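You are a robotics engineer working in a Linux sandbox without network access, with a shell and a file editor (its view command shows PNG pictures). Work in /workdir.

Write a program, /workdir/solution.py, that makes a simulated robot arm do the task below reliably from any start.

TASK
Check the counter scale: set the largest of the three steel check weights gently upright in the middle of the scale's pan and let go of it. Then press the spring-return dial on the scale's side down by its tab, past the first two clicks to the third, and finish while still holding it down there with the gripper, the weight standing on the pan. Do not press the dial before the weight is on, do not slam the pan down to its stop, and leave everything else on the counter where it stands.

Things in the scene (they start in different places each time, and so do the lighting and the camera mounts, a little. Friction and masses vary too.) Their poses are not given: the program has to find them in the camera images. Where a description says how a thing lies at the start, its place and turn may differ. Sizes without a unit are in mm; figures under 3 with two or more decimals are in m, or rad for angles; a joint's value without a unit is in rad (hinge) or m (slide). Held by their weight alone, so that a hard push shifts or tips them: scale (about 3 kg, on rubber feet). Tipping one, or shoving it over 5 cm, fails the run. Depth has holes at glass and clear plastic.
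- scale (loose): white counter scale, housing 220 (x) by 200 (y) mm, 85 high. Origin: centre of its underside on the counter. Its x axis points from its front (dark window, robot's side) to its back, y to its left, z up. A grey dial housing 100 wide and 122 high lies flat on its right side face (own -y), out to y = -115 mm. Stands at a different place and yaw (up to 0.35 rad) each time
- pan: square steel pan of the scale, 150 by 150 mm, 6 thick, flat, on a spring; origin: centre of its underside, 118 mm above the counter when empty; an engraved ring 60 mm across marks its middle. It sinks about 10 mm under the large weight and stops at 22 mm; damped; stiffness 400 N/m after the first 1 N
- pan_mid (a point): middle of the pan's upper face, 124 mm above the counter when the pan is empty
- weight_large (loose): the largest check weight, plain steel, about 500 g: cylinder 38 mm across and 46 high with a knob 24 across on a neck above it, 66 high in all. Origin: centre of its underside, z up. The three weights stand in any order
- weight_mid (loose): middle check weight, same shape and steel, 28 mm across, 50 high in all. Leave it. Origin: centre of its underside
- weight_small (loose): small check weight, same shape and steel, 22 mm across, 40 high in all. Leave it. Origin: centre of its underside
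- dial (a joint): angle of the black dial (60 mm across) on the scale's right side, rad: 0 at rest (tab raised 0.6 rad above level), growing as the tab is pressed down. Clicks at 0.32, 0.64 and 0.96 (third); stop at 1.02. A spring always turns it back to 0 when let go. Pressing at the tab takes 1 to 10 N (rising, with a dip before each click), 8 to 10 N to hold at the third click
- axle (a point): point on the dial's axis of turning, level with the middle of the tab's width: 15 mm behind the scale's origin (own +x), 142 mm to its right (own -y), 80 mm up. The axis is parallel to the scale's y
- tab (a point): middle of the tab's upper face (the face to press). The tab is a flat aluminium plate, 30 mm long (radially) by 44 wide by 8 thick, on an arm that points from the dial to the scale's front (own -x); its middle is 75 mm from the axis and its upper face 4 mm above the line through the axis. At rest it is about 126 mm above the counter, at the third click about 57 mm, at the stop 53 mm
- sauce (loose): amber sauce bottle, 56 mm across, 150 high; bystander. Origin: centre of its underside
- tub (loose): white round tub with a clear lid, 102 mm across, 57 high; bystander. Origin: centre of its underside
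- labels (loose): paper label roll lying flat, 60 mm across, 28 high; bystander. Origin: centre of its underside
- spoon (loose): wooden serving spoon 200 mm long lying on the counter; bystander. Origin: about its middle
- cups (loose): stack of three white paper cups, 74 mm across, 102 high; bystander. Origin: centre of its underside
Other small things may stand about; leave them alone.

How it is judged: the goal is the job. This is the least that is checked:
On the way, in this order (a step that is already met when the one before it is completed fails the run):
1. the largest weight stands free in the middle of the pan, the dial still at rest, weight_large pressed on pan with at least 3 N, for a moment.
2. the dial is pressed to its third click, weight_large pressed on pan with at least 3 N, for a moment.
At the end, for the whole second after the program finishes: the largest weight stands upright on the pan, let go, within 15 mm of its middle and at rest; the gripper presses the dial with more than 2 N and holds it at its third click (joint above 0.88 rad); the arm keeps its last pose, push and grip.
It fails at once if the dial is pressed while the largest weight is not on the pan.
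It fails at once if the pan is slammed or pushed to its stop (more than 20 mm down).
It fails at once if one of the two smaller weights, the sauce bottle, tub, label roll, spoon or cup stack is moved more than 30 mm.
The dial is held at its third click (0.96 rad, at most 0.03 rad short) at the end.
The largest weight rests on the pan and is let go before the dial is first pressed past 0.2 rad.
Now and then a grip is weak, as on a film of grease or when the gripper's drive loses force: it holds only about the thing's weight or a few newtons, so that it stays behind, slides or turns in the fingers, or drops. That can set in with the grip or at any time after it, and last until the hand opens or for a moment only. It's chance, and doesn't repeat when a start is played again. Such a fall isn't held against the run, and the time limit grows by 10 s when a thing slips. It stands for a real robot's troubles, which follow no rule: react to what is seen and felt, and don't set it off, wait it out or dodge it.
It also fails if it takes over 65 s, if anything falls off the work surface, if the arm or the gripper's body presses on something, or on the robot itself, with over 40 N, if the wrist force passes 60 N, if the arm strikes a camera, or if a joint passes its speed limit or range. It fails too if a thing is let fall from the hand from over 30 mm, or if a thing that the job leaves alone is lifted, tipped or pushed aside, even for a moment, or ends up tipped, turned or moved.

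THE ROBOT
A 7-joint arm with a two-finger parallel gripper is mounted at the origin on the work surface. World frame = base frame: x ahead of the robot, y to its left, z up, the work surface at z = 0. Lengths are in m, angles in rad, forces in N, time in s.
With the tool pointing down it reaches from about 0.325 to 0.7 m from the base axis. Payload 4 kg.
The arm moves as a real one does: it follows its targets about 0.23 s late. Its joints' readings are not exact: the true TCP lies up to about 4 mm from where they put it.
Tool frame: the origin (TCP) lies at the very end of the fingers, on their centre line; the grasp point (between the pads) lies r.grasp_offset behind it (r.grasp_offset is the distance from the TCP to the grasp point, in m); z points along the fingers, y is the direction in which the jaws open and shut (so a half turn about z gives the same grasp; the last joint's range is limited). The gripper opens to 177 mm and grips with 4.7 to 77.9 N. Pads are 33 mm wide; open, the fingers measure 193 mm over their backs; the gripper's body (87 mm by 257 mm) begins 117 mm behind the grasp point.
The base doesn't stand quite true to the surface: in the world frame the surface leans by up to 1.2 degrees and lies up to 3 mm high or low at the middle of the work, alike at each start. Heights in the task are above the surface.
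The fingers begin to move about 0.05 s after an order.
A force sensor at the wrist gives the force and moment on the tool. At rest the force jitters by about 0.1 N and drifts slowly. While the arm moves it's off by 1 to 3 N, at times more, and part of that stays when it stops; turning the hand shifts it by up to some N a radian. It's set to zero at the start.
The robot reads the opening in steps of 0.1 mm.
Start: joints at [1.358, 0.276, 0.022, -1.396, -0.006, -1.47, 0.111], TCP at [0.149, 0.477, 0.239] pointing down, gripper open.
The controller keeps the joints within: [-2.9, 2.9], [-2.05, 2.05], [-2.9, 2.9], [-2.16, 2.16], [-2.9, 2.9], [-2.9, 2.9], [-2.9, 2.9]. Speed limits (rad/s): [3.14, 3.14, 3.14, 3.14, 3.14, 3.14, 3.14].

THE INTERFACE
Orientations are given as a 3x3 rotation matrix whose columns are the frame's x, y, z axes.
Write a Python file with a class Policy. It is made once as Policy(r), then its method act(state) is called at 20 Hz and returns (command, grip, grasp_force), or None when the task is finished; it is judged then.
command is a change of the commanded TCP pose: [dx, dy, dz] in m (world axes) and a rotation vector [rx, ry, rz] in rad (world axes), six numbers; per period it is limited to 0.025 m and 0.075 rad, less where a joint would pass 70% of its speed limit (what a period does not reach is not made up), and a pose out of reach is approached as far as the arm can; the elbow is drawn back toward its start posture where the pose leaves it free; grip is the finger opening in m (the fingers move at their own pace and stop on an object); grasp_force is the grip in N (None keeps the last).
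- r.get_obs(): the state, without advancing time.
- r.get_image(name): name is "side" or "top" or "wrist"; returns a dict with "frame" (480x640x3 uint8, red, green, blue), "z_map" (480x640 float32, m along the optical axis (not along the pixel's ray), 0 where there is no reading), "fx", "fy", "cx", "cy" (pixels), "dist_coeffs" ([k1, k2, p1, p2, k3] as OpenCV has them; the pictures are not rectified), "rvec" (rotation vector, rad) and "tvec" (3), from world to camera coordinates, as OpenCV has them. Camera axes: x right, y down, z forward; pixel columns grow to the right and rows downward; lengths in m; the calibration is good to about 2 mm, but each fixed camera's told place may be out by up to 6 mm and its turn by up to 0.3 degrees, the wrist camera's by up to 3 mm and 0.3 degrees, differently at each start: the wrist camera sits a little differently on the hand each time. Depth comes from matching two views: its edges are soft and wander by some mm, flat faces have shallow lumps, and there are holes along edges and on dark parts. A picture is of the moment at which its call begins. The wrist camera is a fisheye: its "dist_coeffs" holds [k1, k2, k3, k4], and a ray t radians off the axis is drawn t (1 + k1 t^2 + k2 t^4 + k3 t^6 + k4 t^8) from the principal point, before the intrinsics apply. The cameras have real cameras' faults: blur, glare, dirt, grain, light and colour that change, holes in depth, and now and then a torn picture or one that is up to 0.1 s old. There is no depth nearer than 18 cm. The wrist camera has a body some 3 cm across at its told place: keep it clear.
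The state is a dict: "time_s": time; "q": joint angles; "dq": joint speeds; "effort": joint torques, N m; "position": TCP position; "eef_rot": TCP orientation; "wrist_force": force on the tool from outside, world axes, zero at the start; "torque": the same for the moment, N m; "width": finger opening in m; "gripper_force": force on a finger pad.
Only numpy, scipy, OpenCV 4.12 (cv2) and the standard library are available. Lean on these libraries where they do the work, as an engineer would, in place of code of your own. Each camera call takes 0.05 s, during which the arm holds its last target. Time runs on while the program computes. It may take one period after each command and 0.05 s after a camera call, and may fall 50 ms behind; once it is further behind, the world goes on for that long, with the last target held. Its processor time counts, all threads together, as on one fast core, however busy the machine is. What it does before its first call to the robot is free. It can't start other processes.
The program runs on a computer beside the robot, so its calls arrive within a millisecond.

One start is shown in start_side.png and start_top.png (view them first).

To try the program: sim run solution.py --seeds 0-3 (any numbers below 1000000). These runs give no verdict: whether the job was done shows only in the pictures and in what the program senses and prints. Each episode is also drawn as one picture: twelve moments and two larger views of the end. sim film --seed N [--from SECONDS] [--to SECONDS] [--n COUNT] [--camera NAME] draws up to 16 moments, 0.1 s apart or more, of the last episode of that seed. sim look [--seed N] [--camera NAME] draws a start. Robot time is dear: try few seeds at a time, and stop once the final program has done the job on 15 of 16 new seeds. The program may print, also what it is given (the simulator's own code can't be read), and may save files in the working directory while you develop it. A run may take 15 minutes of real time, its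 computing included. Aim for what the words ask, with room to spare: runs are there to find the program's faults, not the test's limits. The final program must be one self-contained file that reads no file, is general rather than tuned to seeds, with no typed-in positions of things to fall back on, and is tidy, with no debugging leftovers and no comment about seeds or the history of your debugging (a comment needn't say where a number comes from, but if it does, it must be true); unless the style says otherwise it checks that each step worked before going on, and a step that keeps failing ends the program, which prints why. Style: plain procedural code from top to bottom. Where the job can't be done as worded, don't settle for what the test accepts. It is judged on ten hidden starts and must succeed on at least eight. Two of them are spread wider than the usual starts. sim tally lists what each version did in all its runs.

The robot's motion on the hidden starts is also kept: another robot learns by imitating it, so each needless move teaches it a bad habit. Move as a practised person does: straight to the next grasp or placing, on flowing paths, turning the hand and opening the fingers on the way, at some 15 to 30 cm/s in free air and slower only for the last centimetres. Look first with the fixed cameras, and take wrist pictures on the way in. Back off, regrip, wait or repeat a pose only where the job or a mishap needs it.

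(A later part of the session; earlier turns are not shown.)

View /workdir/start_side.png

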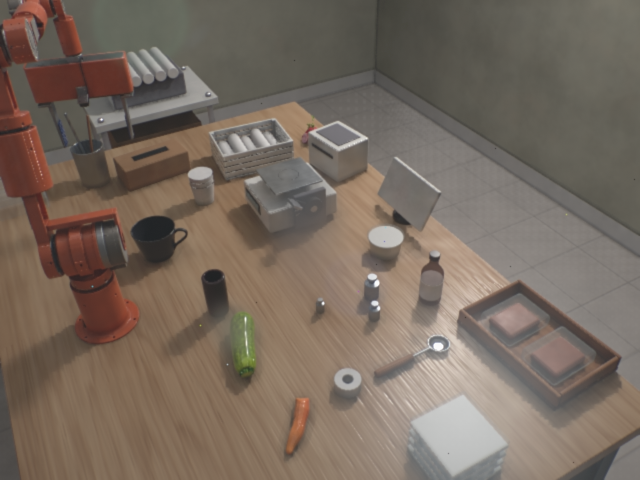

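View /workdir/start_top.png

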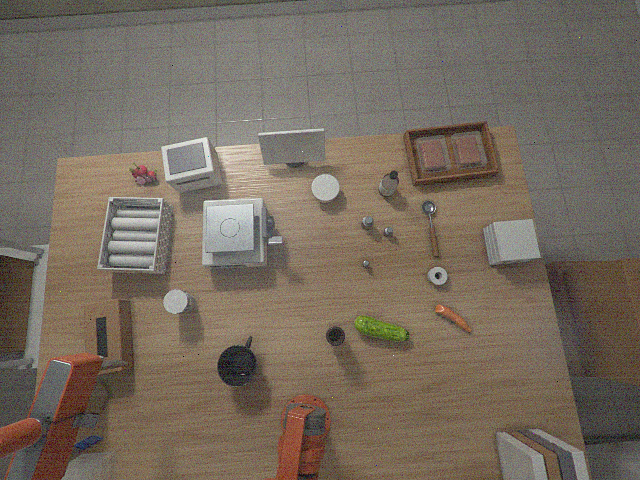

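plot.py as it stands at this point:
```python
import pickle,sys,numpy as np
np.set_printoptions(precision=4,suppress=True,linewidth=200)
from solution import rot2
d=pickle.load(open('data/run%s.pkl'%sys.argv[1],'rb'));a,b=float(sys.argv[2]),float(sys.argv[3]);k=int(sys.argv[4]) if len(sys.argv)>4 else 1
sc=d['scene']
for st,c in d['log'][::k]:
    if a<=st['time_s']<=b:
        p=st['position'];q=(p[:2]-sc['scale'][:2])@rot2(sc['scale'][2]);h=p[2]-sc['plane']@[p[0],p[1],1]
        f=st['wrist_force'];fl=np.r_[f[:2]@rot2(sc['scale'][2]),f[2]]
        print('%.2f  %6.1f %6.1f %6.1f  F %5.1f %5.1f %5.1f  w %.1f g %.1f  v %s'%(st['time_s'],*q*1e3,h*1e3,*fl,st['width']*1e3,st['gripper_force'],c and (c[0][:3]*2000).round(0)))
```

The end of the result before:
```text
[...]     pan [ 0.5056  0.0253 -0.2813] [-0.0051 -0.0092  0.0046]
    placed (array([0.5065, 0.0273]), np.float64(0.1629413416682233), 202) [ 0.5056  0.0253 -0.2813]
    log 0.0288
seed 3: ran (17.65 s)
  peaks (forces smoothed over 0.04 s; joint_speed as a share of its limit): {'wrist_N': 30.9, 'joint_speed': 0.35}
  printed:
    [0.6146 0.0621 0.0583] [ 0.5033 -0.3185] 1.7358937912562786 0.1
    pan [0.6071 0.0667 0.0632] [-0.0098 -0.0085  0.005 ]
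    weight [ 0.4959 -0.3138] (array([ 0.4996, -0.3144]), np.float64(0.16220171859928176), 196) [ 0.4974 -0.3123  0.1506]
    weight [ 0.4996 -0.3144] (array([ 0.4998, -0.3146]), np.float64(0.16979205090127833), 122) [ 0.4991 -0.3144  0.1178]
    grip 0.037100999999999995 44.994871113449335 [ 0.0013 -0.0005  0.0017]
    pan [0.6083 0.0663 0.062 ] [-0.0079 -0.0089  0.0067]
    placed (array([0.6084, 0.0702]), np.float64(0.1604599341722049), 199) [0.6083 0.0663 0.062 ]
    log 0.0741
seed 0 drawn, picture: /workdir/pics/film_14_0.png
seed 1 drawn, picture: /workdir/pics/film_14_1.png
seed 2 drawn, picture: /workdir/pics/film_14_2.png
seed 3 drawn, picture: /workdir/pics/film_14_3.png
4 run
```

```bash
cd /workdir; python3 plot.py 0.0740 3 17; python3 plot.py 0.0288 13.3 18 | cut -c1-52 > a; python3 plot.py 0.0501 12.4 18| cut -c1-52 > b;  python3 plot.py 0.0741 13 18 | cut -c1-52 >c; paste a b c; rm a b c
```

View /workdir/pics/film_14_2.png

```text
3.00    48.2 -249.4  184.3  F   0.8  -1.7   0.5  w 70.0 g 0.0  v [  2.  -2. -14.]
3.05    53.6 -254.4  180.5  F   0.3  -1.1   0.9  w 70.0 g 0.0  v [  0.  -1. -15.]
3.10    58.6 -258.3  176.0  F   0.6   0.5   0.7  w 70.0 g 0.0  v [  0.  -1. -15.]
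3.15    62.8 -260.8  170.8  F   0.4  -0.3  -0.2  w 70.0 g 0.0  v [  0.  -1. -15.]
3.20    66.6 -262.0  165.6  F  -0.4  -0.7   0.1  w 70.0 g 0.0  v [  0.  -1. -15.]
3.25    70.5 -262.5  159.9  F   2.0  -0.0   0.7  w 70.0 g 0.0  v [  0.  -1. -15.]
3.30    72.3 -263.2  153.0  F   0.2  -0.4  -0.2  w 70.0 g 0.0  v [  0.  -1. -15.]
3.35    73.2 -263.7  145.6  F   0.0  -1.1   0.1  w 70.0 g 0.0  v [  1.  -1. -15.]
3.45    74.6 -264.6  131.4  F  -0.4  -0.1   0.4  w 70.0 g 0.0  v [  1.  -1. -15.]
3.50    75.0 -265.0  125.3  F   0.2   0.6  -0.6  w 70.0 g 0.0  v [  1.  -1. -15.]
3.55    75.5 -265.3  119.3  F   0.3  -0.4  -0.6  w 70.0 g 0.0  v [  1.  -1. -15.]
3.60    75.8 -265.6  112.9  F  -0.7  -0.2  -0.9  w 70.0 g 0.0  v [  1.  -1. -15.]
3.70    76.3 -266.4   99.5  F   0.0  -0.4  -0.3  w 70.0 g 0.0  v [  0.  -0. -12.]
3.75    76.5 -266.7   93.7  F  -0.3   0.1  -0.4  w 70.0 g 0.0  v [  0.  -0. -12.]
3.80    76.9 -267.1   88.1  F   0.4  -0.2   0.6  w 70.0 g 0.0  v [  0.  -0. -12.]
3.85    77.2 -267.3   82.3  F   0.5  -0.1   0.4  w 70.0 g 0.0  v [  0.  -0. -12.]
3.90    77.4 -267.5   76.5  F   0.2  -0.2  -0.7  w 70.0 g 0.0  v [  0.  -0. -12.]
3.95    77.6 -267.7   70.6  F  -0.3   0.3  -0.3  w 70.0 g 0.0  v [  0.  -0. -12.]
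4.00    77.8 -267.8   64.7  F  -1.0   0.4  -0.1  w 70.0 g 0.0  v [  0.  -0. -12.]
4.05    77.9 -267.9   58.7  F   0.0   0.2   0.1  w 70.0 g 0.0  v [  0.  -0. -12.]
4.10    78.0 -268.0   52.8  F   0.3  -0.4   0.0  w 70.0 g 0.0  v [ 0. -0. -9.]
4.15    78.1 -268.1   46.8  F   0.3  -0.3  -0.3  w 70.0 g 0.0  v [ 0. -0. -7.]
4.20    78.1 -268.2   40.9  F   0.6  -0.3   0.5  w 70.0 g 0.0  v [ 0. -0. -3.]
4.25    78.1 -268.3   35.4  F   0.4  -0.5   0.3  w 70.0 g 0.0  v [ 0. -0. -1.]
4.30    78.0 -268.3   30.4  F   0.3  -0.1  -0.4  w 70.0 g 0.0  v [ 0. -0. -0.]
4.35    78.0 -268.4   26.4  F   0.0  -0.5  -1.3  w 70.0 g 0.0  v [ 0. -0. -0.]
4.40    78.0 -268.4   23.4  F  -0.7   0.1  -0.5  w 70.0 g 0.0  v [-0.  0. -1.]
4.45    78.1 -268.5   21.2  F   0.2   0.3  -0.7  w 70.0 g 0.0  v [0. 0. 0.]
4.50    78.2 -268.5   19.7  F   0.1   0.0  -0.2  w 70.0 g 0.0  v [-0.  0. -1.]
4.55    78.2 -268.5   18.6  F   0.1   0.4  -0.2  w 65.7 g 0.0  v [-0.  0. -1.]
4.60    78.2 -268.5   17.8  F  -0.0   0.2  -0.0  w 57.7 g 0.0  v [-0.  0. -1.]
4.65    78.2 -268.5   17.1  F  -0.1  -0.0  -0.1  w 48.3 g 0.0  v [-0.  0. -0.]
4.70    77.4 -268.6   16.5  F  -0.4  -0.2  -0.1  w 38.6 g 0.0  v [-0.  0. -0.]
4.75    77.1 -268.7   16.4  F  -1.0   0.6   8.6  w 37.1 g 45.0  v [-0.  0. -0.]
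4.80    77.1 -268.7   16.4  F  -2.4   0.6  13.9  w 37.1 g 45.0  v [-0.  0. -0.]
4.85    77.1 -268.7   16.3  F  -2.9   0.1  18.1  w 37.1 g 45.0  v [-0.  0. -0.]
4.90    77.1 -268.7   16.3  F  -3.2  -0.1  19.2  w 37.1 g 45.0  v [-0.  0. -0.]
4.95    77.1 -268.7   16.3  F  -3.4   0.1  20.0  w 37.1 g 45.0  v [-0.  0.  3.]
5.00    77.1 -268.7   16.3  F  -3.6   0.1  20.5  w 37.1 g 45.0  v [-0.  0.  7.]
5.05    77.1 -268.7   16.3  F  -3.2  -0.0  19.3  w 37.1 g 45.0  v [-0.  0. 10.]
5.10    77.1 -268.7   16.3  F  -2.1  -0.2  14.8  w 37.1 g 45.0  v [-0.  0. 14.]
5.15    77.1 -268.7   16.4  F  -1.4  -0.4   7.0  w 37.1 g 45.0  v [-0.  0. 17.]
5.20    77.1 -268.7   16.5  F  -0.0  -0.1  -4.0  w 37.1 g 45.0  v [-0.  0. 21.]
5.25    76.1 -268.8   17.6  F   2.6  -0.9  -6.9  w 37.1 g 45.0  v [-0.  0. 22.]
5.30    72.5 -269.2   21.2  F   0.5   0.2  -8.3  w 37.1 g 45.0  v [-0.  0. 22.]
5.35    70.5 -269.6   27.6  F  -2.4  -0.4  -6.4  w 37.1 g 45.0  v [-0.  0. 22.]
5.40    72.0 -269.5   36.1  F  -1.0   0.2  -7.2  w 37.1 g 45.0  v [-0.  0. 22.]
5.45    73.9 -269.1   45.4  F  -0.5  -0.2  -5.3  w 37.1 g 45.0  v [-0.  0. 22.]
5.50    75.1 -268.7   55.1  F   0.2  -0.7  -5.6  w 37.1 g 45.0  v [-0.  0. 22.]
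5.55    75.0 -268.7   65.1  F  -0.5   0.7  -4.4  w 37.1 g 45.0  v [-0.  0. 22.]
5.60    75.0 -268.7   75.2  F  -0.5   0.4  -5.2  w 37.1 g 45.0  v [-0.  0. 22.]
5.65    75.1 -268.6   85.7  F  -0.7  -0.3  -5.0  w 37.1 g 45.0  v [-0.  0. 22.]
5.70    75.2 -268.6   96.4  F   0.3  -0.3  -5.0  w 37.1 g 45.0  v [ 0.  3. 20.]
5.75    75.3 -268.5  107.2  F   0.4  -0.5  -5.0  w 37.1 g 45.0  v [ 0.  6. 18.]
5.80    75.4 -268.5  118.0  F   0.5  -0.2  -5.1  w 37.1 g 45.0  v [ 0.  8. 15.]
5.85    75.4 -268.2  128.6  F   0.4  -0.6  -5.6  w 37.1 g 45.0  v [ 1. 11. 13.]
5.90    75.3 -267.4  138.8  F   0.4  -2.1  -4.1  w 37.1 g 45.0  v [ 1. 13. 11.]
5.95    74.8 -265.8  148.4  F   1.1   0.4  -4.3  w 37.1 g 45.0  v [ 1. 16.  8.]
6.00    74.3 -263.9  157.1  F   0.9   0.1  -4.4  w 37.1 g 45.0  v [ 1. 18.  6.]
6.05    73.3 -260.9  164.9  F   0.2  -1.0  -4.6  w 37.1 g 45.0  v [ 1. 21.  3.]
6.10    72.0 -256.4  171.8  F   0.3  -0.4  -4.3  w 37.1 g 45.0  v [ 1. 23.  1.]
6.15    70.3 -250.4  177.7  F  -0.3  -0.8  -4.4  w 37.1 g 45.0  v [ 1. 25. -2.]
6.20    68.3 -243.0  182.7  F   0.1  -1.2  -4.3  w 37.1 g 45.0  v [ 1. 25. -2.]
6.25    66.1 -234.4  186.7  F  -0.5  -1.3  -4.1  w 37.1 g 45.0  v [ 1. 25. -2.]
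6.30    63.6 -224.9  189.1  F  -0.5  -2.0  -4.5  w 37.1 g 45.0  v [ 1. 25. -2.]
6.35    60.6 -214.6  190.5  F  -0.3  -1.1  -4.2  w 37.1 g 45.0  v [ 1. 25. -2.]
6.40    57.6 -203.8  191.2  F  -0.3  -0.4  -5.8  w 37.1 g 45.0  v [ 1. 25. -2.]
6.45    54.4 -192.6  191.5  F  -0.2   0.0  -5.5  w 37.1 g 45.0  v [ 1. 25. -2.]
6.50    51.1 -181.1  191.7  F  -1.3  -1.2  -6.3  w 37.1 g 45.0  v [ 1. 25. -2.]
6.55    47.8 -169.5  192.2  F  -1.1  -1.7  -5.9  w 37.1 g 45.0  v [ 1. 25. -2.]
6.60    44.6 -157.7  192.8  F  -0.3  -1.1  -5.9  w 37.1 g 45.0  v [ 1. 25. -2.]
6.65    41.3 -145.9  193.4  F   1.1  -0.2  -5.0  w 37.1 g 45.0  v [ 1. 25. -2.]
6.70    37.9 -134.1  193.3  F   1.7   0.2  -4.2  w 37.1 g 45.0  v [ 2. 25. -2.]
6.80    30.8 -110.6  192.1  F  -0.3  -0.3  -6.0  w 37.1 g 45.0  v [ 2. 24. -2.]
6.85    27.3  -99.5  191.6  F   1.0   0.3  -4.3  w 37.1 g 45.0  v [ 2. 22. -2.]
6.90    24.1  -89.1  191.1  F  -1.1   0.4  -3.6  w 37.1 g 45.0  v [ 2. 20. -1.]
6.95    21.6  -79.9  190.6  F  -0.4  -0.4  -4.8  w 37.1 g 45.0  v [ 1. 18. -1.]
7.00    19.1  -70.8  190.0  F  -0.1  -0.1  -5.0  w 37.1 g 45.0  v [ 1. 16. -1.]
7.05    16.6  -61.7  189.3  F  -0.3  -0.8  -4.6  w 37.1 g 45.0  v [ 1. 13. -1.]
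7.10    14.5  -52.6  188.6  F   0.4   0.1  -4.7  w 37.1 g 45.0  v [ 1. 10. -2.]
7.15    12.1  -43.4  188.0  F   0.3   0.9  -4.0  w 37.1 g 45.0  v [ 1.  7. -3.]
7.20     9.6  -34.5  187.4  F  -0.5   0.2  -5.1  w 37.1 g 45.0  v [ 0.  3. -4.]
7.25     7.3  -26.0  186.7  F  -0.5   0.3  -6.1  w 37.1 g 45.0  v [-0.  0. -5.]
7.30     5.2  -18.1  185.7  F  -1.5   1.7  -5.4  w 37.1 g 45.0  v [-0.  0. -5.]
7.35     4.5  -12.2  184.2  F  -0.1   1.2  -4.7  w 37.1 g 45.0  v [-0.  0. -5.]
7.40     3.8   -9.4  182.7  F  -0.5   0.6  -4.4  w 37.1 g 45.0  v [-0.  0. -5.]
7.45     2.8   -8.0  180.7  F  -0.4   0.5  -5.8  w 37.1 g 45.0  v [ 0.  0. -5.]
7.50     2.2   -6.8  179.1  F  -1.3  -0.6  -5.7  w 37.1 g 45.0  v [ 0.  0. -5.]
7.55     3.5   -4.6  177.8  F   0.3   0.7  -4.9  w 37.1 g 45.0  v [ 0.  1. -5.]
7.60     4.8   -2.5  175.9  F   0.3   0.4  -5.2  w 37.1 g 45.0  v [-0.  1. -5.]
7.65     4.9   -1.6  173.3  F   0.1   0.0  -5.2  w 37.1 g 45.0  v [-0.  1. -5.]
7.70     4.0   -1.8  170.4  F  -0.2   0.5  -5.8  w 37.1 g 45.0  v [-0.  0. -5.]
7.75     3.1   -2.2  167.6  F  -0.5   0.2  -5.1  w 37.1 g 45.0  v [-0.  0. -5.]
7.80     2.5   -2.6  164.8  F  -0.7  -0.1  -5.3  w 37.1 g 45.0  v [-0.  1. -5.]
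7.85     2.9   -2.4  162.2  F   0.4   0.5  -5.0  w 37.1 g 45.0  v [-0.  1. -5.]
7.90     3.2   -2.4  159.6  F   0.6  -0.1  -4.8  w 37.1 g 45.0  v [-0.  1. -5.]
7.95     2.8   -1.8  157.1  F  -0.6  -0.0  -5.0  w 37.1 g 45.0  v [-0.  1. -5.]
8.00     2.4   -0.9  154.5  F  -0.5  -0.1  -5.2  w 37.1 g 45.0  v [-0.  1. -5.]
8.05     2.0   -0.3  152.0  F  -0.2   0.6  -5.6  w 37.1 g 45.0  v [-0.  1. -5.]
8.10     1.8    0.1  149.5  F  -0.0   0.3  -5.0  w 37.1 g 45.0  v [-0.  0. -5.]
8.15     1.7    0.3  147.0  F  -0.5  -0.5  -5.3  w 37.1 g 45.0  v [-0.  0. -5.]
8.20     1.6    0.5  144.5  F  -0.6   0.0  -5.0  w 37.1 g 45.0  v [-0.  0. -5.]
8.25     1.5    0.7  142.0  F   0.1  -0.5  -5.2  w 37.1 g 45.0  v [-0.  0. -5.]
8.30     1.4    1.0  139.6  F   0.2  -0.3  -2.7  w 37.1 g 45.0  v [-0.  0. -2.]
8.35     1.4    1.0  137.6  F  -0.6  -1.4  -1.5  w 37.1 g 45.0  v [0. 0. 0.]
8.40     1.5    1.1  135.4  F  -0.5  -0.8  -0.9  w 37.1 g 45.0  v [-0.  0. -0.]
8.45     1.5    1.1  133.4  F  -0.7  -0.9  -0.7  w 37.1 g 45.0  v [-0.  0. -0.]
8.50     1.5    1.2  131.9  F  -0.1  -0.5  -0.5  w 37.1 g 45.0  v [-0.  0. -0.]
8.55     1.5    1.3  130.7  F  -0.0  -1.0  -0.3  w 37.1 g 45.0  v [-0.  0. -0.]
8.60     1.5    1.3  129.9  F   0.3  -1.4  -0.2  w 37.1 g 45.0  v [-0.  0. -0.]
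8.65     1.5    1.3  129.2  F   0.3  -1.8   0.1  w 37.1 g 45.0  v [-0.  0. -0.]
8.70     1.4    1.4  128.8  F   0.3  -1.4   0.6  w 37.1 g 45.0  v [-0.  0.  0.]
8.75     1.4    1.5  128.4  F   0.7  -0.9   0.6  w 37.1 g 45.0  v [0. 0. 0.]
8.80     1.4    1.5  128.1  F   0.8  -0.9   0.6  w 37.1 g 45.0  v [-0. -0.  0.]
8.85     1.0    2.0  127.8  F  -0.3   0.3  -0.2  w 41.6 g 0.0  v [-0. -0.  0.]
8.90     0.6    2.2  127.6  F  -0.2   0.1  -0.2  w 49.5 g 0.0  v [ 0. -0.  0.]
8.95     0.6    2.2  127.4  F  -0.5  -0.2  -0.0  w 58.9 g 0.0  v [ 0. -0.  0.]
9.00     0.5    2.1  127.4  F  -0.1  -0.3   0.2  w 66.0 g 0.0  v [-1. -3.  2.]
9.05     0.5    2.1  127.3  F  -0.3  -0.3  -0.0  w 68.5 g 0.0  v [-2. -5.  5.]
9.10     0.4    2.0  127.3  F  -0.2  -0.3   0.0  w 69.6 g 0.0  v [-3. -8.  7.]
9.15     0.3    2.0  127.2  F  -0.0   0.0   0.2  w 69.9 g 0.0  v [ -4. -11.   9.]
9.20     0.1    1.6  126.9  F   0.1  -0.1   0.0  w 69.9 g 0.0  v [ -4. -13.  11.]
9.25     0.1    0.8  127.2  F  -0.1   0.3  -0.8  w 70.0 g 0.0  v [ -5. -15.  12.]
9.30    -0.3   -0.7  129.3  F   0.4   0.4  -1.2  w 70.0 g 0.0  v [ -5. -15.  12.]
9.35    -1.3   -4.0  132.9  F  -0.3   1.8  -1.0  w 70.0 g 0.0  v [ -5. -15.  12.]
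9.40    -0.8  -10.0  137.5  F  -1.2   0.0   0.4  w 70.0 g 0.0  v [ -5. -15.  12.]
9.45     0.0  -17.0  142.9  F   0.2   0.4   0.5  w 70.0 g 0.0  v [ -7. -15.  10.]
9.50     0.7  -24.4  148.6  F  -0.6   0.3   0.0  w 70.0 g 0.0  v [ -9. -14.   7.]
9.55     1.2  -32.0  154.5  F   0.2   0.5  -0.7  w 70.0 g 0.0  v [-11. -14.   4.]
9.60     1.5  -40.1  160.1  F   1.7  -0.1   1.5  w 70.0 g 0.0  v [-13. -14.   1.]
9.65     1.5  -48.7  165.0  F   1.3  -0.2   0.5  w 70.0 g 0.0  v [-14. -13.  -2.]
9.70     0.9  -57.8  169.1  F   1.2  -0.4   0.1  w 70.0 g 0.0  v [-15. -12.  -4.]
9.75    -1.3  -65.8  172.1  F   0.7  -0.2   0.5  w 70.0 g 0.0  v [-15. -12.  -4.]
9.80    -5.2  -74.2  174.0  F  -0.0   0.3   0.8  w 70.0 g 0.0  v [-15. -12.  -4.]
9.85    -8.9  -82.5  174.8  F   0.0   0.1   0.8  w 70.0 g 0.0  v [-14. -12.  -4.]
9.90   -12.7  -90.7  174.9  F  -0.7   0.5  -0.2  w 65.7 g 0.0  v [-13. -10.  -3.]
9.95   -17.0  -98.8  174.3  F  -0.4   0.4  -0.5  w 57.7 g 0.0  v [-10.  -8.  -5.]
10.00   -21.5 -106.9  173.3  F  -0.4   1.1  -0.6  w 48.3 g 0.0  v [-8. -6. -6.]
10.05   -26.0 -114.8  172.1  F  -0.5   1.2  -0.2  w 38.6 g 0.0  v [-5. -4. -8.]
10.10   -30.8 -122.4  170.5  F   0.8   0.2   0.3  w 28.6 g 0.0  v [-3. -2. -9.]
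10.15   -35.3 -129.3  168.4  F  -0.9   0.5  -0.5  w 18.6 g 0.0  v [ 0. -0. -9.]
10.20   -38.4 -134.6  165.8  F  -0.9   0.1  -0.5  w 8.6 g 0.0  v [ 0.  0. -6.]
10.30   -43.1 -142.1  159.6  F  -0.2  -0.7   0.2  w 1.0 g 0.0  v [ 0.  0. -3.]
10.35   -44.2 -144.0  156.6  F  -0.1  -1.0  -0.4  w 0.4 g 0.0  v [ 0.  0. -3.]
10.40   -44.8 -145.0  153.8  F  -0.5   0.2   0.1  w 0.4 g 0.0  v [ 0.  0. -3.]
10.45   -45.2 -145.5  151.2  F  -0.5   0.6  -0.6  w 0.4 g 0.0  v [ 0.  0. -3.]
10.50   -45.4 -145.8  149.2  F  -0.2  -0.1   0.3  w 0.4 g 0.0  v [ 0.  0. -3.]
10.55   -45.2 -145.9  147.7  F   0.1   0.0   0.2  w 0.4 g 0.0  v [ 0.  0. -3.]
10.60   -45.0 -146.0  146.4  F   0.2  -0.1   0.2  w 0.4 g 0.0  v [ 0.  0. -3.]
10.65   -44.8 -145.9  145.2  F   0.4  -0.3   0.7  w 0.4 g 0.0  v [ 0.  0. -3.]
10.70   -44.5 -145.8  143.6  F   0.5   0.0   0.8  w 0.4 g 0.0  v [ 0.  0. -3.]
10.75   -44.4 -145.7  141.8  F  -0.2  -0.5   0.5  w 0.4 g 0.0  v [ 0.  0. -3.]
10.80   -44.4 -145.4  139.9  F  -0.3  -0.7   0.2  w 0.4 g 0.0  v [ 1.  1. -6.]
10.85   -44.3 -145.1  138.1  F  -0.3  -0.3  -0.1  w 0.4 g 0.0  v [-1.  0. -2.]
10.90   -44.2 -144.7  136.3  F   0.4  -0.0  -0.1  w 0.4 g 0.0  v [-1.  0. -2.]
10.95   -44.1 -144.3  134.3  F   0.6  -0.0  -0.3  w 0.4 g 0.0  v [-1.  0. -2.]
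11.00   -44.2 -144.0  132.5  F   0.2   0.1  -0.5  w 0.4 g 0.0  v [-1.  0. -2.]
11.05   -44.5 -143.7  130.8  F   0.5   0.3  -0.0  w 0.4 g 0.0  v [-1.  0. -2.]
11.10   -45.0 -143.4  129.4  F   0.0  -0.5  -0.4  w 0.4 g 0.0  v [-1.  0. -2.]
11.15   -45.4 -143.2  128.0  F  -0.5   0.0  -0.3  w 0.4 g 0.0  v [-1.  0. -2.]
11.20   -45.8 -143.2  127.0  F  -0.8  -0.2   3.4  w 0.4 g 1.5  v [-1.  0. -2.]
11.25   -46.1 -143.2  126.2  F  -0.7  -0.3   5.1  w 0.4 g 1.8  v [-1.  0. -2.]
11.30   -46.7 -143.2  125.0  F  -1.3  -0.7   5.2  w 0.4 g 1.9  v [-1.  0. -2.]
11.35   -47.4 -143.2  123.9  F  -1.6  -0.4   5.9  w 0.4 g 2.2  v [-1.  0. -2.]
11.40   -48.1 -143.2  122.7  F  -1.5  -0.4   6.2  w 0.4 g 2.3  v [-1.  0. -2.]
11.45   -48.7 -143.3  121.6  F  -1.5  -0.6   6.1  w 0.4 g 2.5  v [-1.  0. -2.]
11.50   -49.4 -143.3  120.5  F  -1.9  -0.5   5.8  w 0.4 g 2.5  v [-1.  0. -2.]
11.55   -50.1 -143.3  119.3  F  -2.0  -0.3   6.5  w 0.4 g 2.4  v [-1.  0. -2.]
11.60   -50.7 -143.3  118.2  F  -2.1  -0.4   6.4  w 0.4 g 2.3  v [-1.  0. -2.]
11.65   -51.3 -143.3  117.1  F  -1.6  -0.3   6.3  w 0.4 g 2.2  v [-1.  0. -2.]
11.70   -51.8 -143.3  116.0  F  -1.7  -0.6   5.7  w 0.4 g 2.1  v [-1.  0. -2.]
11.75   -52.3 -143.2  114.8  F  -1.4  -0.8   5.1  w 0.4 g 1.9  v [-1.  0. -2.]
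11.80   -52.8 -143.2  113.8  F  -1.5  -0.1   4.5  w 0.4 g 1.7  v [-1.  0. -2.]
11.85   -53.2 -143.2  112.7  F  -1.4  -0.6   4.1  w 0.4 g 1.6  v [-1.  0. -2.]
11.90   -53.6 -143.2  111.6  F  -0.9  -0.3   3.7  w 0.4 g 1.5  v [-1.  0. -2.]
11.95   -53.9 -143.2  110.5  F  -0.4  -0.1   3.4  w 0.4 g 1.4  v [-1.  0. -2.]
12.00   -54.4 -143.2  109.2  F  -1.2  -0.5   3.1  w 0.4 g 1.4  v [-1.  0. -2.]
12.05   -54.8 -143.2  108.0  F  -1.8  -0.1   3.1  w 0.4 g 1.4  v [-1.  0. -2.]
12.10   -55.2 -143.2  106.9  F  -1.7  -0.1   3.7  w 0.4 g 1.5  v [-1.  0. -2.]
12.15   -55.7 -143.2  105.7  F  -1.4  -0.1   4.0  w 0.4 g 1.6  v [-1.  0. -2.]
12.20   -56.1 -143.3  104.6  F  -2.0  -0.5   4.8  w 0.4 g 1.8  v [-1.  0. -2.]
12.25   -56.5 -143.3  103.4  F  -2.6  -0.0   5.1  w 0.4 g 2.0  v [-1.  0. -2.]
12.30   -56.9 -143.3  102.3  F  -2.9  -0.4   5.3  w 0.4 g 2.3  v [-0.  0. -2.]
12.35   -57.2 -143.3  101.2  F  -2.8  -0.2   6.0  w 0.4 g 2.5  v [-0.  0. -2.]
12.40   -57.6 -143.3  100.1  F  -3.4  -0.8   6.0  w 0.4 g 2.7  v [-0.  0. -2.]
12.45   -57.9 -143.3   99.0  F  -3.4  -0.8   6.8  w 0.4 g 2.9  v [-0.  0. -2.]
12.50   -58.2 -143.3   97.8  F  -2.9  -0.4   6.9  w 0.4 g 3.0  v [-0.  0. -2.]
12.55   -58.6 -143.3   96.7  F  -3.2  -0.5   7.4  w 0.4 g 3.1  v [-0.  0. -2.]
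< truncated 30 characters >  -3.1  -0.4   7.3  w 0.4 g 3.1  v [-0.  0. -2.]
12.65   -59.1 -143.3   94.3  F  -3.3  -0.8   7.1  w 0.4 g 3.1  v [-0.  0. -2.]
12.70   -59.4 -143.3   93.1  F  -3.3  -1.3   6.8  w 0.4 g 3.1  v [-0.  0. -2.]
12.75   -59.7 -143.4   91.8  F  -3.7  -1.1   7.0  w 0.4 g 3.0  v [-0.  0. -2.]
12.80   -59.9 -143.4   90.6  F  -3.4  -0.6   6.1  w 0.4 g 2.8  v [-0.  0. -2.]
12.85   -60.1 -143.4   89.3  F  -3.5  -1.1   5.9  w 0.4 g 2.6  v [-0.  0. -2.]
12.90   -60.3 -143.4   88.0  F  -3.3  -1.1   5.1  w 0.4 g 2.4  v [-0.  0. -2.]
12.95   -60.5 -143.4   86.8  F  -3.0  -1.4   5.2  w 0.4 g 2.3  v [-0. -0. -2.]
13.00   -60.6 -143.4   85.5  F  -2.8  -1.2   4.7  w 0.4 g 2.2  v [-0. -0. -2.]
13.05   -60.6 -143.4   84.4  F  -3.0  -1.1   4.7  w 0.4 g 2.1  v [ 0. -0. -2.]
13.10   -60.7 -143.4   83.2  F  -3.6  -0.5   4.2  w 0.4 g 2.1  v [ 0. -0. -2.]
13.15   -60.8 -143.4   82.1  F  -3.4  -1.2   4.3  w 0.4 g 2.1  v [ 0. -0. -2.]
13.20   -60.9 -143.4   81.0  F  -4.2  -1.5   4.8  w 0.4 g 2.2  v [ 0. -0. -2.]
13.25   -61.0 -143.4   79.9  F  -4.7  -1.7   4.6  w 0.4 g 2.4  v [ 0. -0. -2.]
13.30   -60.9 -143.4   78.9  F  -4.6  -1.9   5.2  w 0.4 g 2.8  v [ 0. -0. -2.]
13.35   -60.9 -143.4   78.0  F  -5.2  -1.9   6.4  w 0.4 g 3.1  v [ 0. -0. -2.]
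13.40   -61.0 -143.4   77.0  F  -5.6  -2.0   6.6  w 0.4 g 3.4  v [ 0. -0. -2.]
13.45   -61.0 -143.4   76.0  F  -6.2  -1.4   7.5  w 0.4 g 3.6  v [ 0. -0. -2.]
13.50   -61.0 -143.4   75.0  F  -6.3  -1.6   7.5  w 0.4 g 3.9  v [ 0. -0. -2.]
13.55   -61.0 -143.4   74.0  F  -6.4  -1.5   7.8  w 0.4 g 4.1  v [ 0. -0. -2.]
13.60   -60.9 -143.5   73.0  F  -6.2  -1.9   7.9  w 0.4 g 4.3  v [ 0. -0. -2.]
13.65   -60.9 -143.5   72.0  F  -6.6  -2.3   8.0  w 0.4 g 4.5  v [ 0. -0. -2.]
13.70   -60.8 -143.5   70.9  F  -6.4  -2.1   8.4  w 0.4 g 4.5  v [ 0. -0. -2.]
13.75   -60.7 -143.5   69.9  F  -6.4  -1.8   8.4  w 0.4 g 4.6  v [ 0. -0. -2.]
13.80   -60.6 -143.5   68.8  F  -6.5  -2.4   8.6  w 0.4 g 4.5  v [ 0. -0. -2.]
13.85   -60.5 -143.5   67.7  F  -6.8  -2.1   8.3  w 0.4 g 4.4  v [ 1. -0. -2.]
13.90   -60.4 -143.5   66.7  F  -6.9  -2.2   7.7  w 0.4 g 4.2  v [ 1. -0. -2.]
13.95   -60.2 -143.5   65.6  F  -7.2  -2.5   7.3  w 0.4 g 4.0  v [ 1. -0. -2.]
14.00   -60.1 -143.5   64.5  F  -6.4  -2.0   7.0  w 0.4 g 3.8  v [ 1. -0. -2.]
14.05   -59.9 -143.5   63.4  F  -6.3  -2.1   6.1  w 0.4 g 3.6  v [ 1. -0. -2.]
14.10   -59.7 -143.5   62.3  F  -6.2  -2.5   6.2  w 0.4 g 3.4  v [ 1. -0. -2.]
14.15   -59.5 -143.5   61.2  F  -6.1  -2.1   5.3  w 0.4 g 3.3  v [ 1. -0. -2.]
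14.20   -59.2 -143.5   60.2  F  -6.0  -2.5   5.3  w 0.4 g 3.3  v [ 1. -0. -2.]
14.25   -59.0 -143.5   59.1  F  -5.8  -2.7   5.3  w 0.4 g 3.4  v [ 1. -0. -2.]
14.30   -58.7 -143.5   58.1  F  -6.2  -2.5   5.5  w 0.4 g 3.5  v [ 1. -0. -2.]
14.35   -58.5 -143.5   57.1  F  -6.1  -2.6   5.6  w 0.4 g 3.6  v [ 1. -0. -2.]
14.40   -58.2 -143.5   56.2  F  -6.0  -3.1   6.0  w 0.4 g 3.9  v [ 1. -0. -2.]
14.45   -57.9 -143.5   55.2  F  -6.7  -2.7   6.2  w 0.4 g 4.1  v [ 1. -0. -2.]
14.50   -57.6 -143.5   54.3  F  -6.9  -2.4   7.1  w 0.4 g 4.3  v [ 1. -0. -2.]
14.55   -57.3 -143.5   53.4  F  -7.2  -2.9   7.0  w 0.4 g 4.6  v [ 1. -0. -2.]
14.60   -57.0 -143.5   52.4  F  -7.4  -2.9   7.4  w 0.4 g 4.8  v [ 1. -0. -2.]
14.65   -56.7 -143.6   51.5  F  -7.6  -3.0   7.6  w 0.4 g 5.0  v [0. 0. 0.]
14.70   -56.3 -143.6   50.6  F  -7.8  -2.7   7.7  w 0.4 g 5.2  v [0. 0. 0.]
14.75   -56.2 -143.6   50.0  F  -9.6  -2.8  14.2  w 0.4 g 8.4  v [0. 0. 0.]
14.80   -56.1 -143.6   49.7  F -10.5  -2.7  18.5  w 0.4 g 10.6  v [0. 0. 0.]
14.85   -56.1 -143.6   49.6  F -11.4  -2.9  21.0  w 0.4 g 11.8  v [0. 0. 0.]
14.90   -56.1 -143.6   49.5  F -11.8  -3.1  22.8  w 0.4 g 12.7  v [0. 0. 0.]
14.95   -56.0 -143.6   49.4  F -12.1  -3.1  23.9  w 0.4 g 13.3  v [0. 0. 0.]
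15.00   -56.0 -143.6   49.4  F -12.4  -3.2  24.6  w 0.4 g 13.7  v [0. 0. 0.]
15.05   -56.0 -143.6   49.3  F -12.5  -3.3  25.3  w 0.4 g 14.0  v [0. 0. 0.]
15.10   -56.0 -143.6   49.3  F -12.7  -2.9  25.7  w 0.4 g 14.1  v [0. 0. 0.]
15.15   -56.0 -143.7   49.3  F -13.0  -3.0  25.8  w 0.4 g 14.3  v [0. 0. 0.]
15.20   -56.0 -143.7   49.3  F -13.0  -3.1  26.0  w 0.4 g 14.4  v [0. 0. 0.]
15.25   -56.0 -143.7   49.3  F -13.0  -2.9  26.2  w 0.4 g 14.4  v None
13.30   -53.8 -143.3  111.6  F  -1.5  -0.3   3.8  w 	12.40   -53.0 -144.1  109.8  F   0.5  -1.5   3.7  w 	13.00   -53.8 -144.3  110.0  F  -1.5  -1.0   3.0  w 
13.35   -54.3 -143.3  110.5  F  -1.1  -0.8   3.1  w 	12.45   -53.4 -144.1  108.9  F   0.5  -1.3   4.1  w 	13.05   -54.1 -144.3  109.2  F  -1.4  -1.1   3.3  w 
13.40   -54.7 -143.3  109.3  F  -1.3  -1.1   3.8  w 	12.50   -53.8 -144.1  108.0  F   0.2  -1.3   4.6  w 	13.10   -54.5 -144.3  108.4  F  -1.6  -1.3   3.6  w 
13.45   -55.2 -143.3  108.2  F  -2.0  -1.1   4.1  w 	12.55   -54.1 -144.1  107.0  F   0.7  -1.5   4.8  w 	13.15   -54.8 -144.3  107.6  F  -1.3  -1.6   3.7  w 
13.50   -55.6 -143.3  107.0  F  -1.8  -0.9   4.5  w 	12.60   -54.5 -144.1  105.9  F   0.5  -1.1   5.0  w 	13.20   -55.1 -144.3  106.6  F  -1.7  -1.5   4.2  w 
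13.55   -56.0 -143.3  105.9  F  -2.4  -0.9   4.9  w 	12.65   -54.8 -144.1  104.9  F   0.5  -1.2   5.5  w 	13.25   -55.5 -144.3  105.7  F  -2.0  -1.9   4.5  w 
13.60   -56.3 -143.3  104.8  F  -2.4  -1.3   5.2  w 	12.70   -55.2 -144.1  103.8  F   0.2  -1.3   6.1  w 	13.30   -55.8 -144.3  104.7  F  -2.3  -1.7   4.8  w 
13.65   -56.7 -143.4  103.7  F  -2.0  -0.8   6.0  w 	12.75   -55.5 -144.1  102.7  F  -0.1  -1.5   6.2  w 	13.35   -56.1 -144.3  103.7  F  -2.0  -1.7   5.5  w 
13.70   -57.1 -143.4  102.6  F  -2.4  -1.3   6.1  w 	12.80   -55.8 -144.2  101.7  F   0.3  -1.3   6.0  w 	13.40   -56.4 -144.4  102.7  F  -2.1  -1.6   5.8  w 
13.75   -57.4 -143.4  101.4  F  -2.5  -1.1   6.2  w 	12.85   -56.1 -144.2  100.6  F   0.7  -1.1   6.3  w 	13.45   -56.7 -144.4  101.8  F  -2.1  -1.4   6.1  w 
13.80   -57.7 -143.4  100.3  F  -2.7  -1.2   6.8  w 	12.90   -56.4 -144.2   99.6  F   1.2  -1.3   6.3  w 	13.50   -57.0 -144.4  100.8  F  -1.7  -0.9   6.2  w 
13.85   -58.0 -143.4   99.2  F  -2.5  -1.3   6.9  w 	12.95   -56.7 -144.2   98.5  F   0.6  -1.1   6.8  w 	13.55   -57.2 -144.4   99.9  F  -2.4  -1.3   6.0  w 
13.90   -58.3 -143.4   98.0  F  -2.8  -0.7   7.5  w 	13.00   -56.9 -144.2   97.5  F   0.2  -1.9   6.8  w 	13.60   -57.5 -144.4   99.0  F  -2.2  -1.6   5.6  w 
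13.95   -58.6 -143.4   96.8  F  -3.2  -0.8   7.2  w 	13.05   -57.2 -144.2   96.5  F   0.2  -1.0   6.6  w 	13.65   -57.7 -144.4   98.1  F  -1.9  -1.2   6.4  w 
14.00   -58.9 -143.5   95.6  F  -3.4  -1.3   6.8  w 	13.10   -57.4 -144.2   95.5  F   0.3  -0.8   6.2  w 	13.70   -57.9 -144.4   97.2  F  -2.5  -1.3   6.6  w 
14.05   -59.2 -143.5   94.4  F  -3.0  -0.8   6.8  w 	13.15   -57.6 -144.2   94.6  F   0.3  -1.0   6.3  w 	13.75   -58.1 -144.4   96.3  F  -3.1  -1.7   6.9  w 
14.10   -59.4 -143.5   93.2  F  -2.6  -0.9   6.4  w 	13.20   -57.8 -144.2   93.6  F   0.0  -1.1   6.1  w 	13.80   -58.3 -144.4   95.5  F  -3.0  -1.4   6.8  w 
14.15   -59.6 -143.5   91.9  F  -2.5  -0.8   6.2  w 	13.25   -58.0 -144.2   92.7  F   1.0  -0.9   5.6  w 	13.85   -58.5 -144.5   94.6  F  -2.7  -1.7   5.9  w 
14.20   -59.9 -143.5   90.7  F  -3.0  -1.1   5.7  w 	13.30   -58.1 -144.2   91.8  F   0.7  -0.9   5.3  w 	13.90   -58.7 -144.5   93.8  F  -3.0  -1.3   5.8  w 
14.25   -60.0 -143.5   89.4  F  -2.9  -1.0   5.0  w 	13.35   -58.3 -144.2   90.9  F   0.7  -1.5   4.9  w 	13.95   -58.8 -144.5   92.7  F  -3.0  -1.1   5.8  w 
14.30   -60.2 -143.5   88.1  F  -2.8  -0.4   4.8  w 	13.40   -58.4 -144.2   90.0  F   0.3  -1.7   4.8  w 	14.00   -59.1 -144.5   91.5  F  -3.1  -1.0   5.4  w 
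14.35   -60.3 -143.5   86.9  F  -3.1  -1.3   4.4  w 	13.45   -58.5 -144.2   89.0  F   0.1  -1.6   5.3  w 	14.05   -59.3 -144.5   90.3  F  -3.7  -0.9   5.1  w 
14.40   -60.3 -143.5   85.7  F  -2.6  -1.4   4.2  w 	13.50   -58.7 -144.2   87.5  F   0.2  -1.2   4.6  w 	14.10   -59.4 -144.5   89.0  F  -3.3  -1.1   4.4  w 
14.45   -60.4 -143.5   84.6  F  -3.3  -1.2   4.4  w 	13.55   -58.9 -144.2   85.8  F   0.6  -1.3   4.3  w 	14.15   -59.6 -144.5   87.7  F  -3.8  -1.3   4.7  w 
14.50   -60.5 -143.5   83.5  F  -3.4  -1.4   4.4  w 	13.60   -59.1 -144.3   84.2  F   0.2  -1.9   4.1  w 	14.20   -59.8 -144.5   86.1  F  -3.0  -1.4   3.7  w 
14.55   -60.5 -143.5   82.4  F  -4.2  -1.2   4.5  w 	13.65   -59.1 -144.3   82.8  F   0.8  -1.6   4.2  w 	14.25   -59.9 -144.5   84.4  F  -3.4  -1.2   3.7  w 
14.60   -60.5 -143.6   81.3  F  -4.4  -0.8   5.8  w 	13.70   -59.2 -144.3   81.4  F   0.3  -1.5   4.5  w 	14.30   -60.0 -144.6   82.9  F  -3.0  -1.1   4.1  w 
14.65   -60.6 -143.6   80.4  F  -4.5  -0.9   6.5  w 	13.75   -59.2 -144.3   80.3  F   0.5  -1.2   6.2  w 	14.35   -60.1 -144.6   81.5  F  -3.0  -1.2   4.6  w 
14.70   -60.6 -143.6   79.4  F  -4.5  -1.2   6.7  w 	13.80   -59.3 -144.3   79.2  F   0.4  -1.6   6.2  w 	14.40   -60.0 -144.5   80.3  F  -3.6  -1.3   5.9  w 
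14.75   -60.6 -143.6   78.3  F  -4.7  -1.0   7.1  w 	13.85   -59.3 -144.3   78.2  F   0.4  -0.8   6.6  w 	14.45   -60.0 -144.5   79.2  F  -4.0  -0.8   6.2  w 
14.80   -60.6 -143.6   77.3  F  -5.6  -1.3   7.4  w 	13.90   -59.3 -144.3   77.3  F   0.1  -0.9   7.4  w 	14.50   -60.0 -144.5   78.1  F  -4.2  -0.6   6.8  w 
14.85   -60.6 -143.6   76.3  F  -5.3  -1.0   7.7  w 	13.95   -59.3 -144.4   76.4  F  -0.0  -0.4   7.8  w 	14.55   -60.0 -144.6   77.1  F  -4.6  -0.7   7.3  w 
14.90   -60.6 -143.6   75.3  F  -5.4  -1.1   8.3  w 	14.00   -59.3 -144.4   75.4  F   0.2  -0.9   8.4  w 	14.60   -60.0 -144.6   76.1  F  -4.7  -0.9   7.7  w 
14.95   -60.5 -143.6   74.3  F  -5.7  -1.3   8.5  w 	14.05   -59.2 -144.4   74.5  F   0.2  -1.0   9.0  w 	14.65   -59.9 -144.6   75.2  F  -4.8  -1.0   7.9  w 
15.00   -60.4 -143.7   73.3  F  -6.1  -1.0   8.8  w 	14.10   -59.2 -144.4   73.5  F   0.2  -0.5   8.9  w 	14.70   -59.9 -144.6   74.1  F  -5.0  -0.3   8.2  w 
15.05   -60.4 -143.7   72.2  F  -5.9  -0.9   8.8  w 	14.15   -59.1 -144.4   72.5  F   0.6  -0.8   9.0  w 	14.75   -59.8 -144.6   73.1  F  -5.0  -0.0   8.3  w 
15.10   -60.3 -143.7   71.2  F  -6.7  -0.7   8.6  w 	14.20   -59.0 -144.4   71.5  F   0.6  -0.7   9.2  w 	14.80   -59.7 -144.6   72.1  F  -4.9  -1.0   8.1  w 
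15.15   -60.2 -143.7   70.1  F  -5.9  -1.0   8.4  w 	14.25   -58.9 -144.4   70.4  F   0.2  -1.0   9.2  w 	14.85   -59.7 -144.7   71.0  F  -5.1  -1.1   8.4  w 
15.20   -60.0 -143.7   69.0  F  -5.7  -0.6   7.7  w 	14.30   -58.8 -144.4   69.3  F   0.0  -0.8   8.2  w 	14.90   -59.5 -144.6   69.9  F  -5.2  -0.8   7.6  w 
15.25   -59.9 -143.7   67.9  F  -5.9  -0.9   7.1  w 	14.35   -58.7 -144.4   68.2  F   0.0  -0.9   8.1  w 	14.95   -59.4 -144.7   68.8  F  -4.9  -0.5   7.2  w 
15.30   -59.7 -143.7   66.8  F  -5.6  -0.9   6.9  w 	14.40   -58.5 -144.4   67.1  F   0.1  -0.7   7.7  w 	15.00   -59.2 -144.6   67.7  F  -4.9  -0.9   6.5  w 
15.35   -59.5 -143.7   65.7  F  -5.5  -0.9   6.6  w 	14.45   -58.3 -144.4   65.9  F  -0.1  -0.3   6.7  w 	15.05   -59.1 -144.6   66.6  F  -5.2  -1.4   6.2  w 
15.40   -59.3 -143.7   64.6  F  -5.0  -1.3   6.4  w 	14.50   -58.2 -144.4   64.8  F   0.2  -0.3   6.1  w 	15.10   -58.9 -144.7   65.5  F  -4.5  -1.2   6.3  w 
15.45   -59.1 -143.7   63.6  F  -5.3  -1.4   6.2  w 	14.55   -57.9 -144.4   63.7  F   0.3  -0.6   6.3  w 	15.15   -58.7 -144.7   64.4  F  -4.0  -0.8   6.1  w 
15.50   -58.9 -143.7   62.5  F  -5.7  -1.1   5.8  w 	14.60   -57.7 -144.4   62.6  F   0.8  -0.7   6.1  w 	15.20   -58.5 -144.7   63.3  F  -4.4  -1.0   5.9  w 
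15.55   -58.7 -143.7   61.5  F  -5.6  -1.3   5.9  w 	14.65   -57.5 -144.4   61.6  F   0.2  -1.0   6.6  w 	15.25   -58.2 -144.7   62.2  F  -4.7  -0.9   5.5  w 
15.60   -58.4 -143.7   60.5  F  -5.7  -1.6   5.9  w 	14.70   -57.2 -144.5   60.6  F   0.5  -1.0   6.6  w 	15.30   -58.0 -144.7   61.2  F  -4.7  -1.2   5.4  w 
15.65   -58.2 -143.7   59.5  F  -5.5  -1.4   6.0  w 	14.75   -57.0 -144.5   59.6  F   0.4  -1.1   6.7  w 	15.35   -57.7 -144.7   60.2  F  -4.5  -0.7   5.5  w 
15.70   -57.9 -143.7   58.5  F  -5.6  -1.6   6.7  w 	14.80   -56.7 -144.5   58.7  F   0.1  -0.9   7.3  w 	15.40   -57.5 -144.7   59.2  F  -4.5  -0.6   5.6  w 
15.75   -57.6 -143.7   57.6  F  -6.2  -1.4   6.8  w 	14.85   -56.5 -144.5   57.8  F  -0.1  -0.3   8.1  w 	15.45   -57.2 -144.8   58.3  F  -5.2  -1.0   6.4  w 
15.80   -57.3 -143.8   56.6  F  -6.3  -1.1   7.4  w 	14.90   -56.2 -144.5   56.8  F  -0.4  -0.5   8.1  w 	15.50   -56.9 -144.8   57.4  F  -4.8  -0.6   6.6  w 
15.85   -57.0 -143.8   55.7  F  -6.6  -1.1   7.8  w 	14.95   -55.9 -144.5   55.9  F  -0.8  -0.5   8.6  w 	15.55   -56.6 -144.8   56.5  F  -5.1  -0.7   6.8  w 
15.90   -56.7 -143.8   54.8  F  -6.4  -0.8   8.2  w 	15.00   -55.6 -144.5   55.0  F  -0.3  -1.0   9.5  w 	15.60   -56.3 -144.8   55.5  F  -5.5  -0.3   7.3  w 
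15.95   -56.4 -143.8   53.9  F  -6.3  -1.3   8.6  w 	15.05   -55.3 -144.5   54.0  F  -0.5  -0.2   9.7  w 	15.65   -56.0 -144.8   54.6  F  -4.9  -0.1   8.5  w 
16.00   -56.0 -143.8   52.9  F  -6.8  -1.8   8.8  w 	15.10   -55.0 -144.5   53.1  F  -0.7  -1.0  10.5  w 	15.70   -55.7 -144.8   53.7  F  -4.7  -0.6   8.3  w 
16.05   -55.8 -143.9   52.3  F  -8.8  -0.9  16.4  w 	15.15   -54.7 -144.5   52.1  F  -0.7  -0.6  12.9  w 	15.75   -55.4 -144.9   52.7  F  -5.0  -0.4   8.9  w 
16.10   -55.7 -143.9   51.8  F -10.6   0.3  23.8  w 	15.20   -54.6 -144.6   51.9  F  -1.6   0.5  17.1  w 	15.80   -55.3 -145.0   52.3  F  -6.7   0.7  16.6  w 
16.15   -55.6 -144.0   51.5  F -11.6   0.7  29.4  w 	15.25   -54.6 -144.7   51.7  F  -2.3   1.3  19.9  w 	15.85   -55.2 -145.0   52.0  F  -7.9   1.3  21.7  w 
16.20   -55.6 -143.9   51.3  F -12.5   0.7  32.3  w 	15.30   -54.5 -144.7   51.6  F  -3.2   2.0  21.2  w 	15.90   -55.2 -145.1   51.8  F  -8.7   1.9  24.8  w 
16.25   -55.5 -144.1   51.1  F -12.8   1.2  35.8  w 	15.35   -54.5 -144.7   51.6  F  -3.5   2.1  22.4  w 	15.95   -55.1 -145.1   51.7  F  -9.2   2.2  26.7  w 
16.30   -55.5 -144.2   51.0  F -13.0   1.4  37.1  w 	15.40   -54.5 -144.7   51.5  F  -3.9   2.4  23.1  w 	16.00   -55.1 -145.1   51.7  F  -9.7   2.4  27.8  w 
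16.35   -55.5 -144.4   50.8  F -13.1   1.4  36.8  w 	15.45   -54.5 -144.8   51.5  F  -4.2   2.5  23.5  w 	16.05   -55.1 -145.1   51.6  F -10.1   2.6  28.2  w 
16.40   -55.5 -144.6   50.6  F -13.3   1.4  36.5  w 	15.50   -54.5 -144.8   51.5  F  -4.3   2.6  23.7  w 	16.10   -55.1 -145.1   51.6  F -10.1   2.7  28.3  w 
16.45   -55.5 -144.6   50.5  F -13.6   1.5  37.0  w 	15.55   -54.5 -144.8   51.5  F  -4.5   2.7  23.9  w 	16.15   -55.1 -145.1   51.6  F -10.1   2.5  28.2  w 
16.50   -55.5 -144.7   50.5  F -13.5   1.5  37.4  w 	15.60   -54.4 -144.8   51.5  F  -4.6   2.7  24.0  w 	16.20   -55.1 -145.1   51.6  F -10.3   1.9  28.1  w 
16.55   -55.5 -144.7   50.4  F -13.5   1.5  37.5  w 	15.65   -54.4 -144.8   51.4  F  -4.6   2.8  24.1  w 	16.25   -55.1 -145.1   51.6  F -10.1   3.0  28.8  w 
16.60   -55.5 -144.7   50.4  F -13.8   1.6  37.6  w 	15.70   -54.4 -144.8   51.4  F  -4.7   2.7  24.1  w 	16.30   -55.1 -145.1   51.6  F -10.3   2.2  29.0  w 
16.65   -55.5 -144.8   50.4  F -13.7   1.7  37.7  w 		16.35   -55.1 -145.1   51.6  F -10.2   2.5  28.9  w
```

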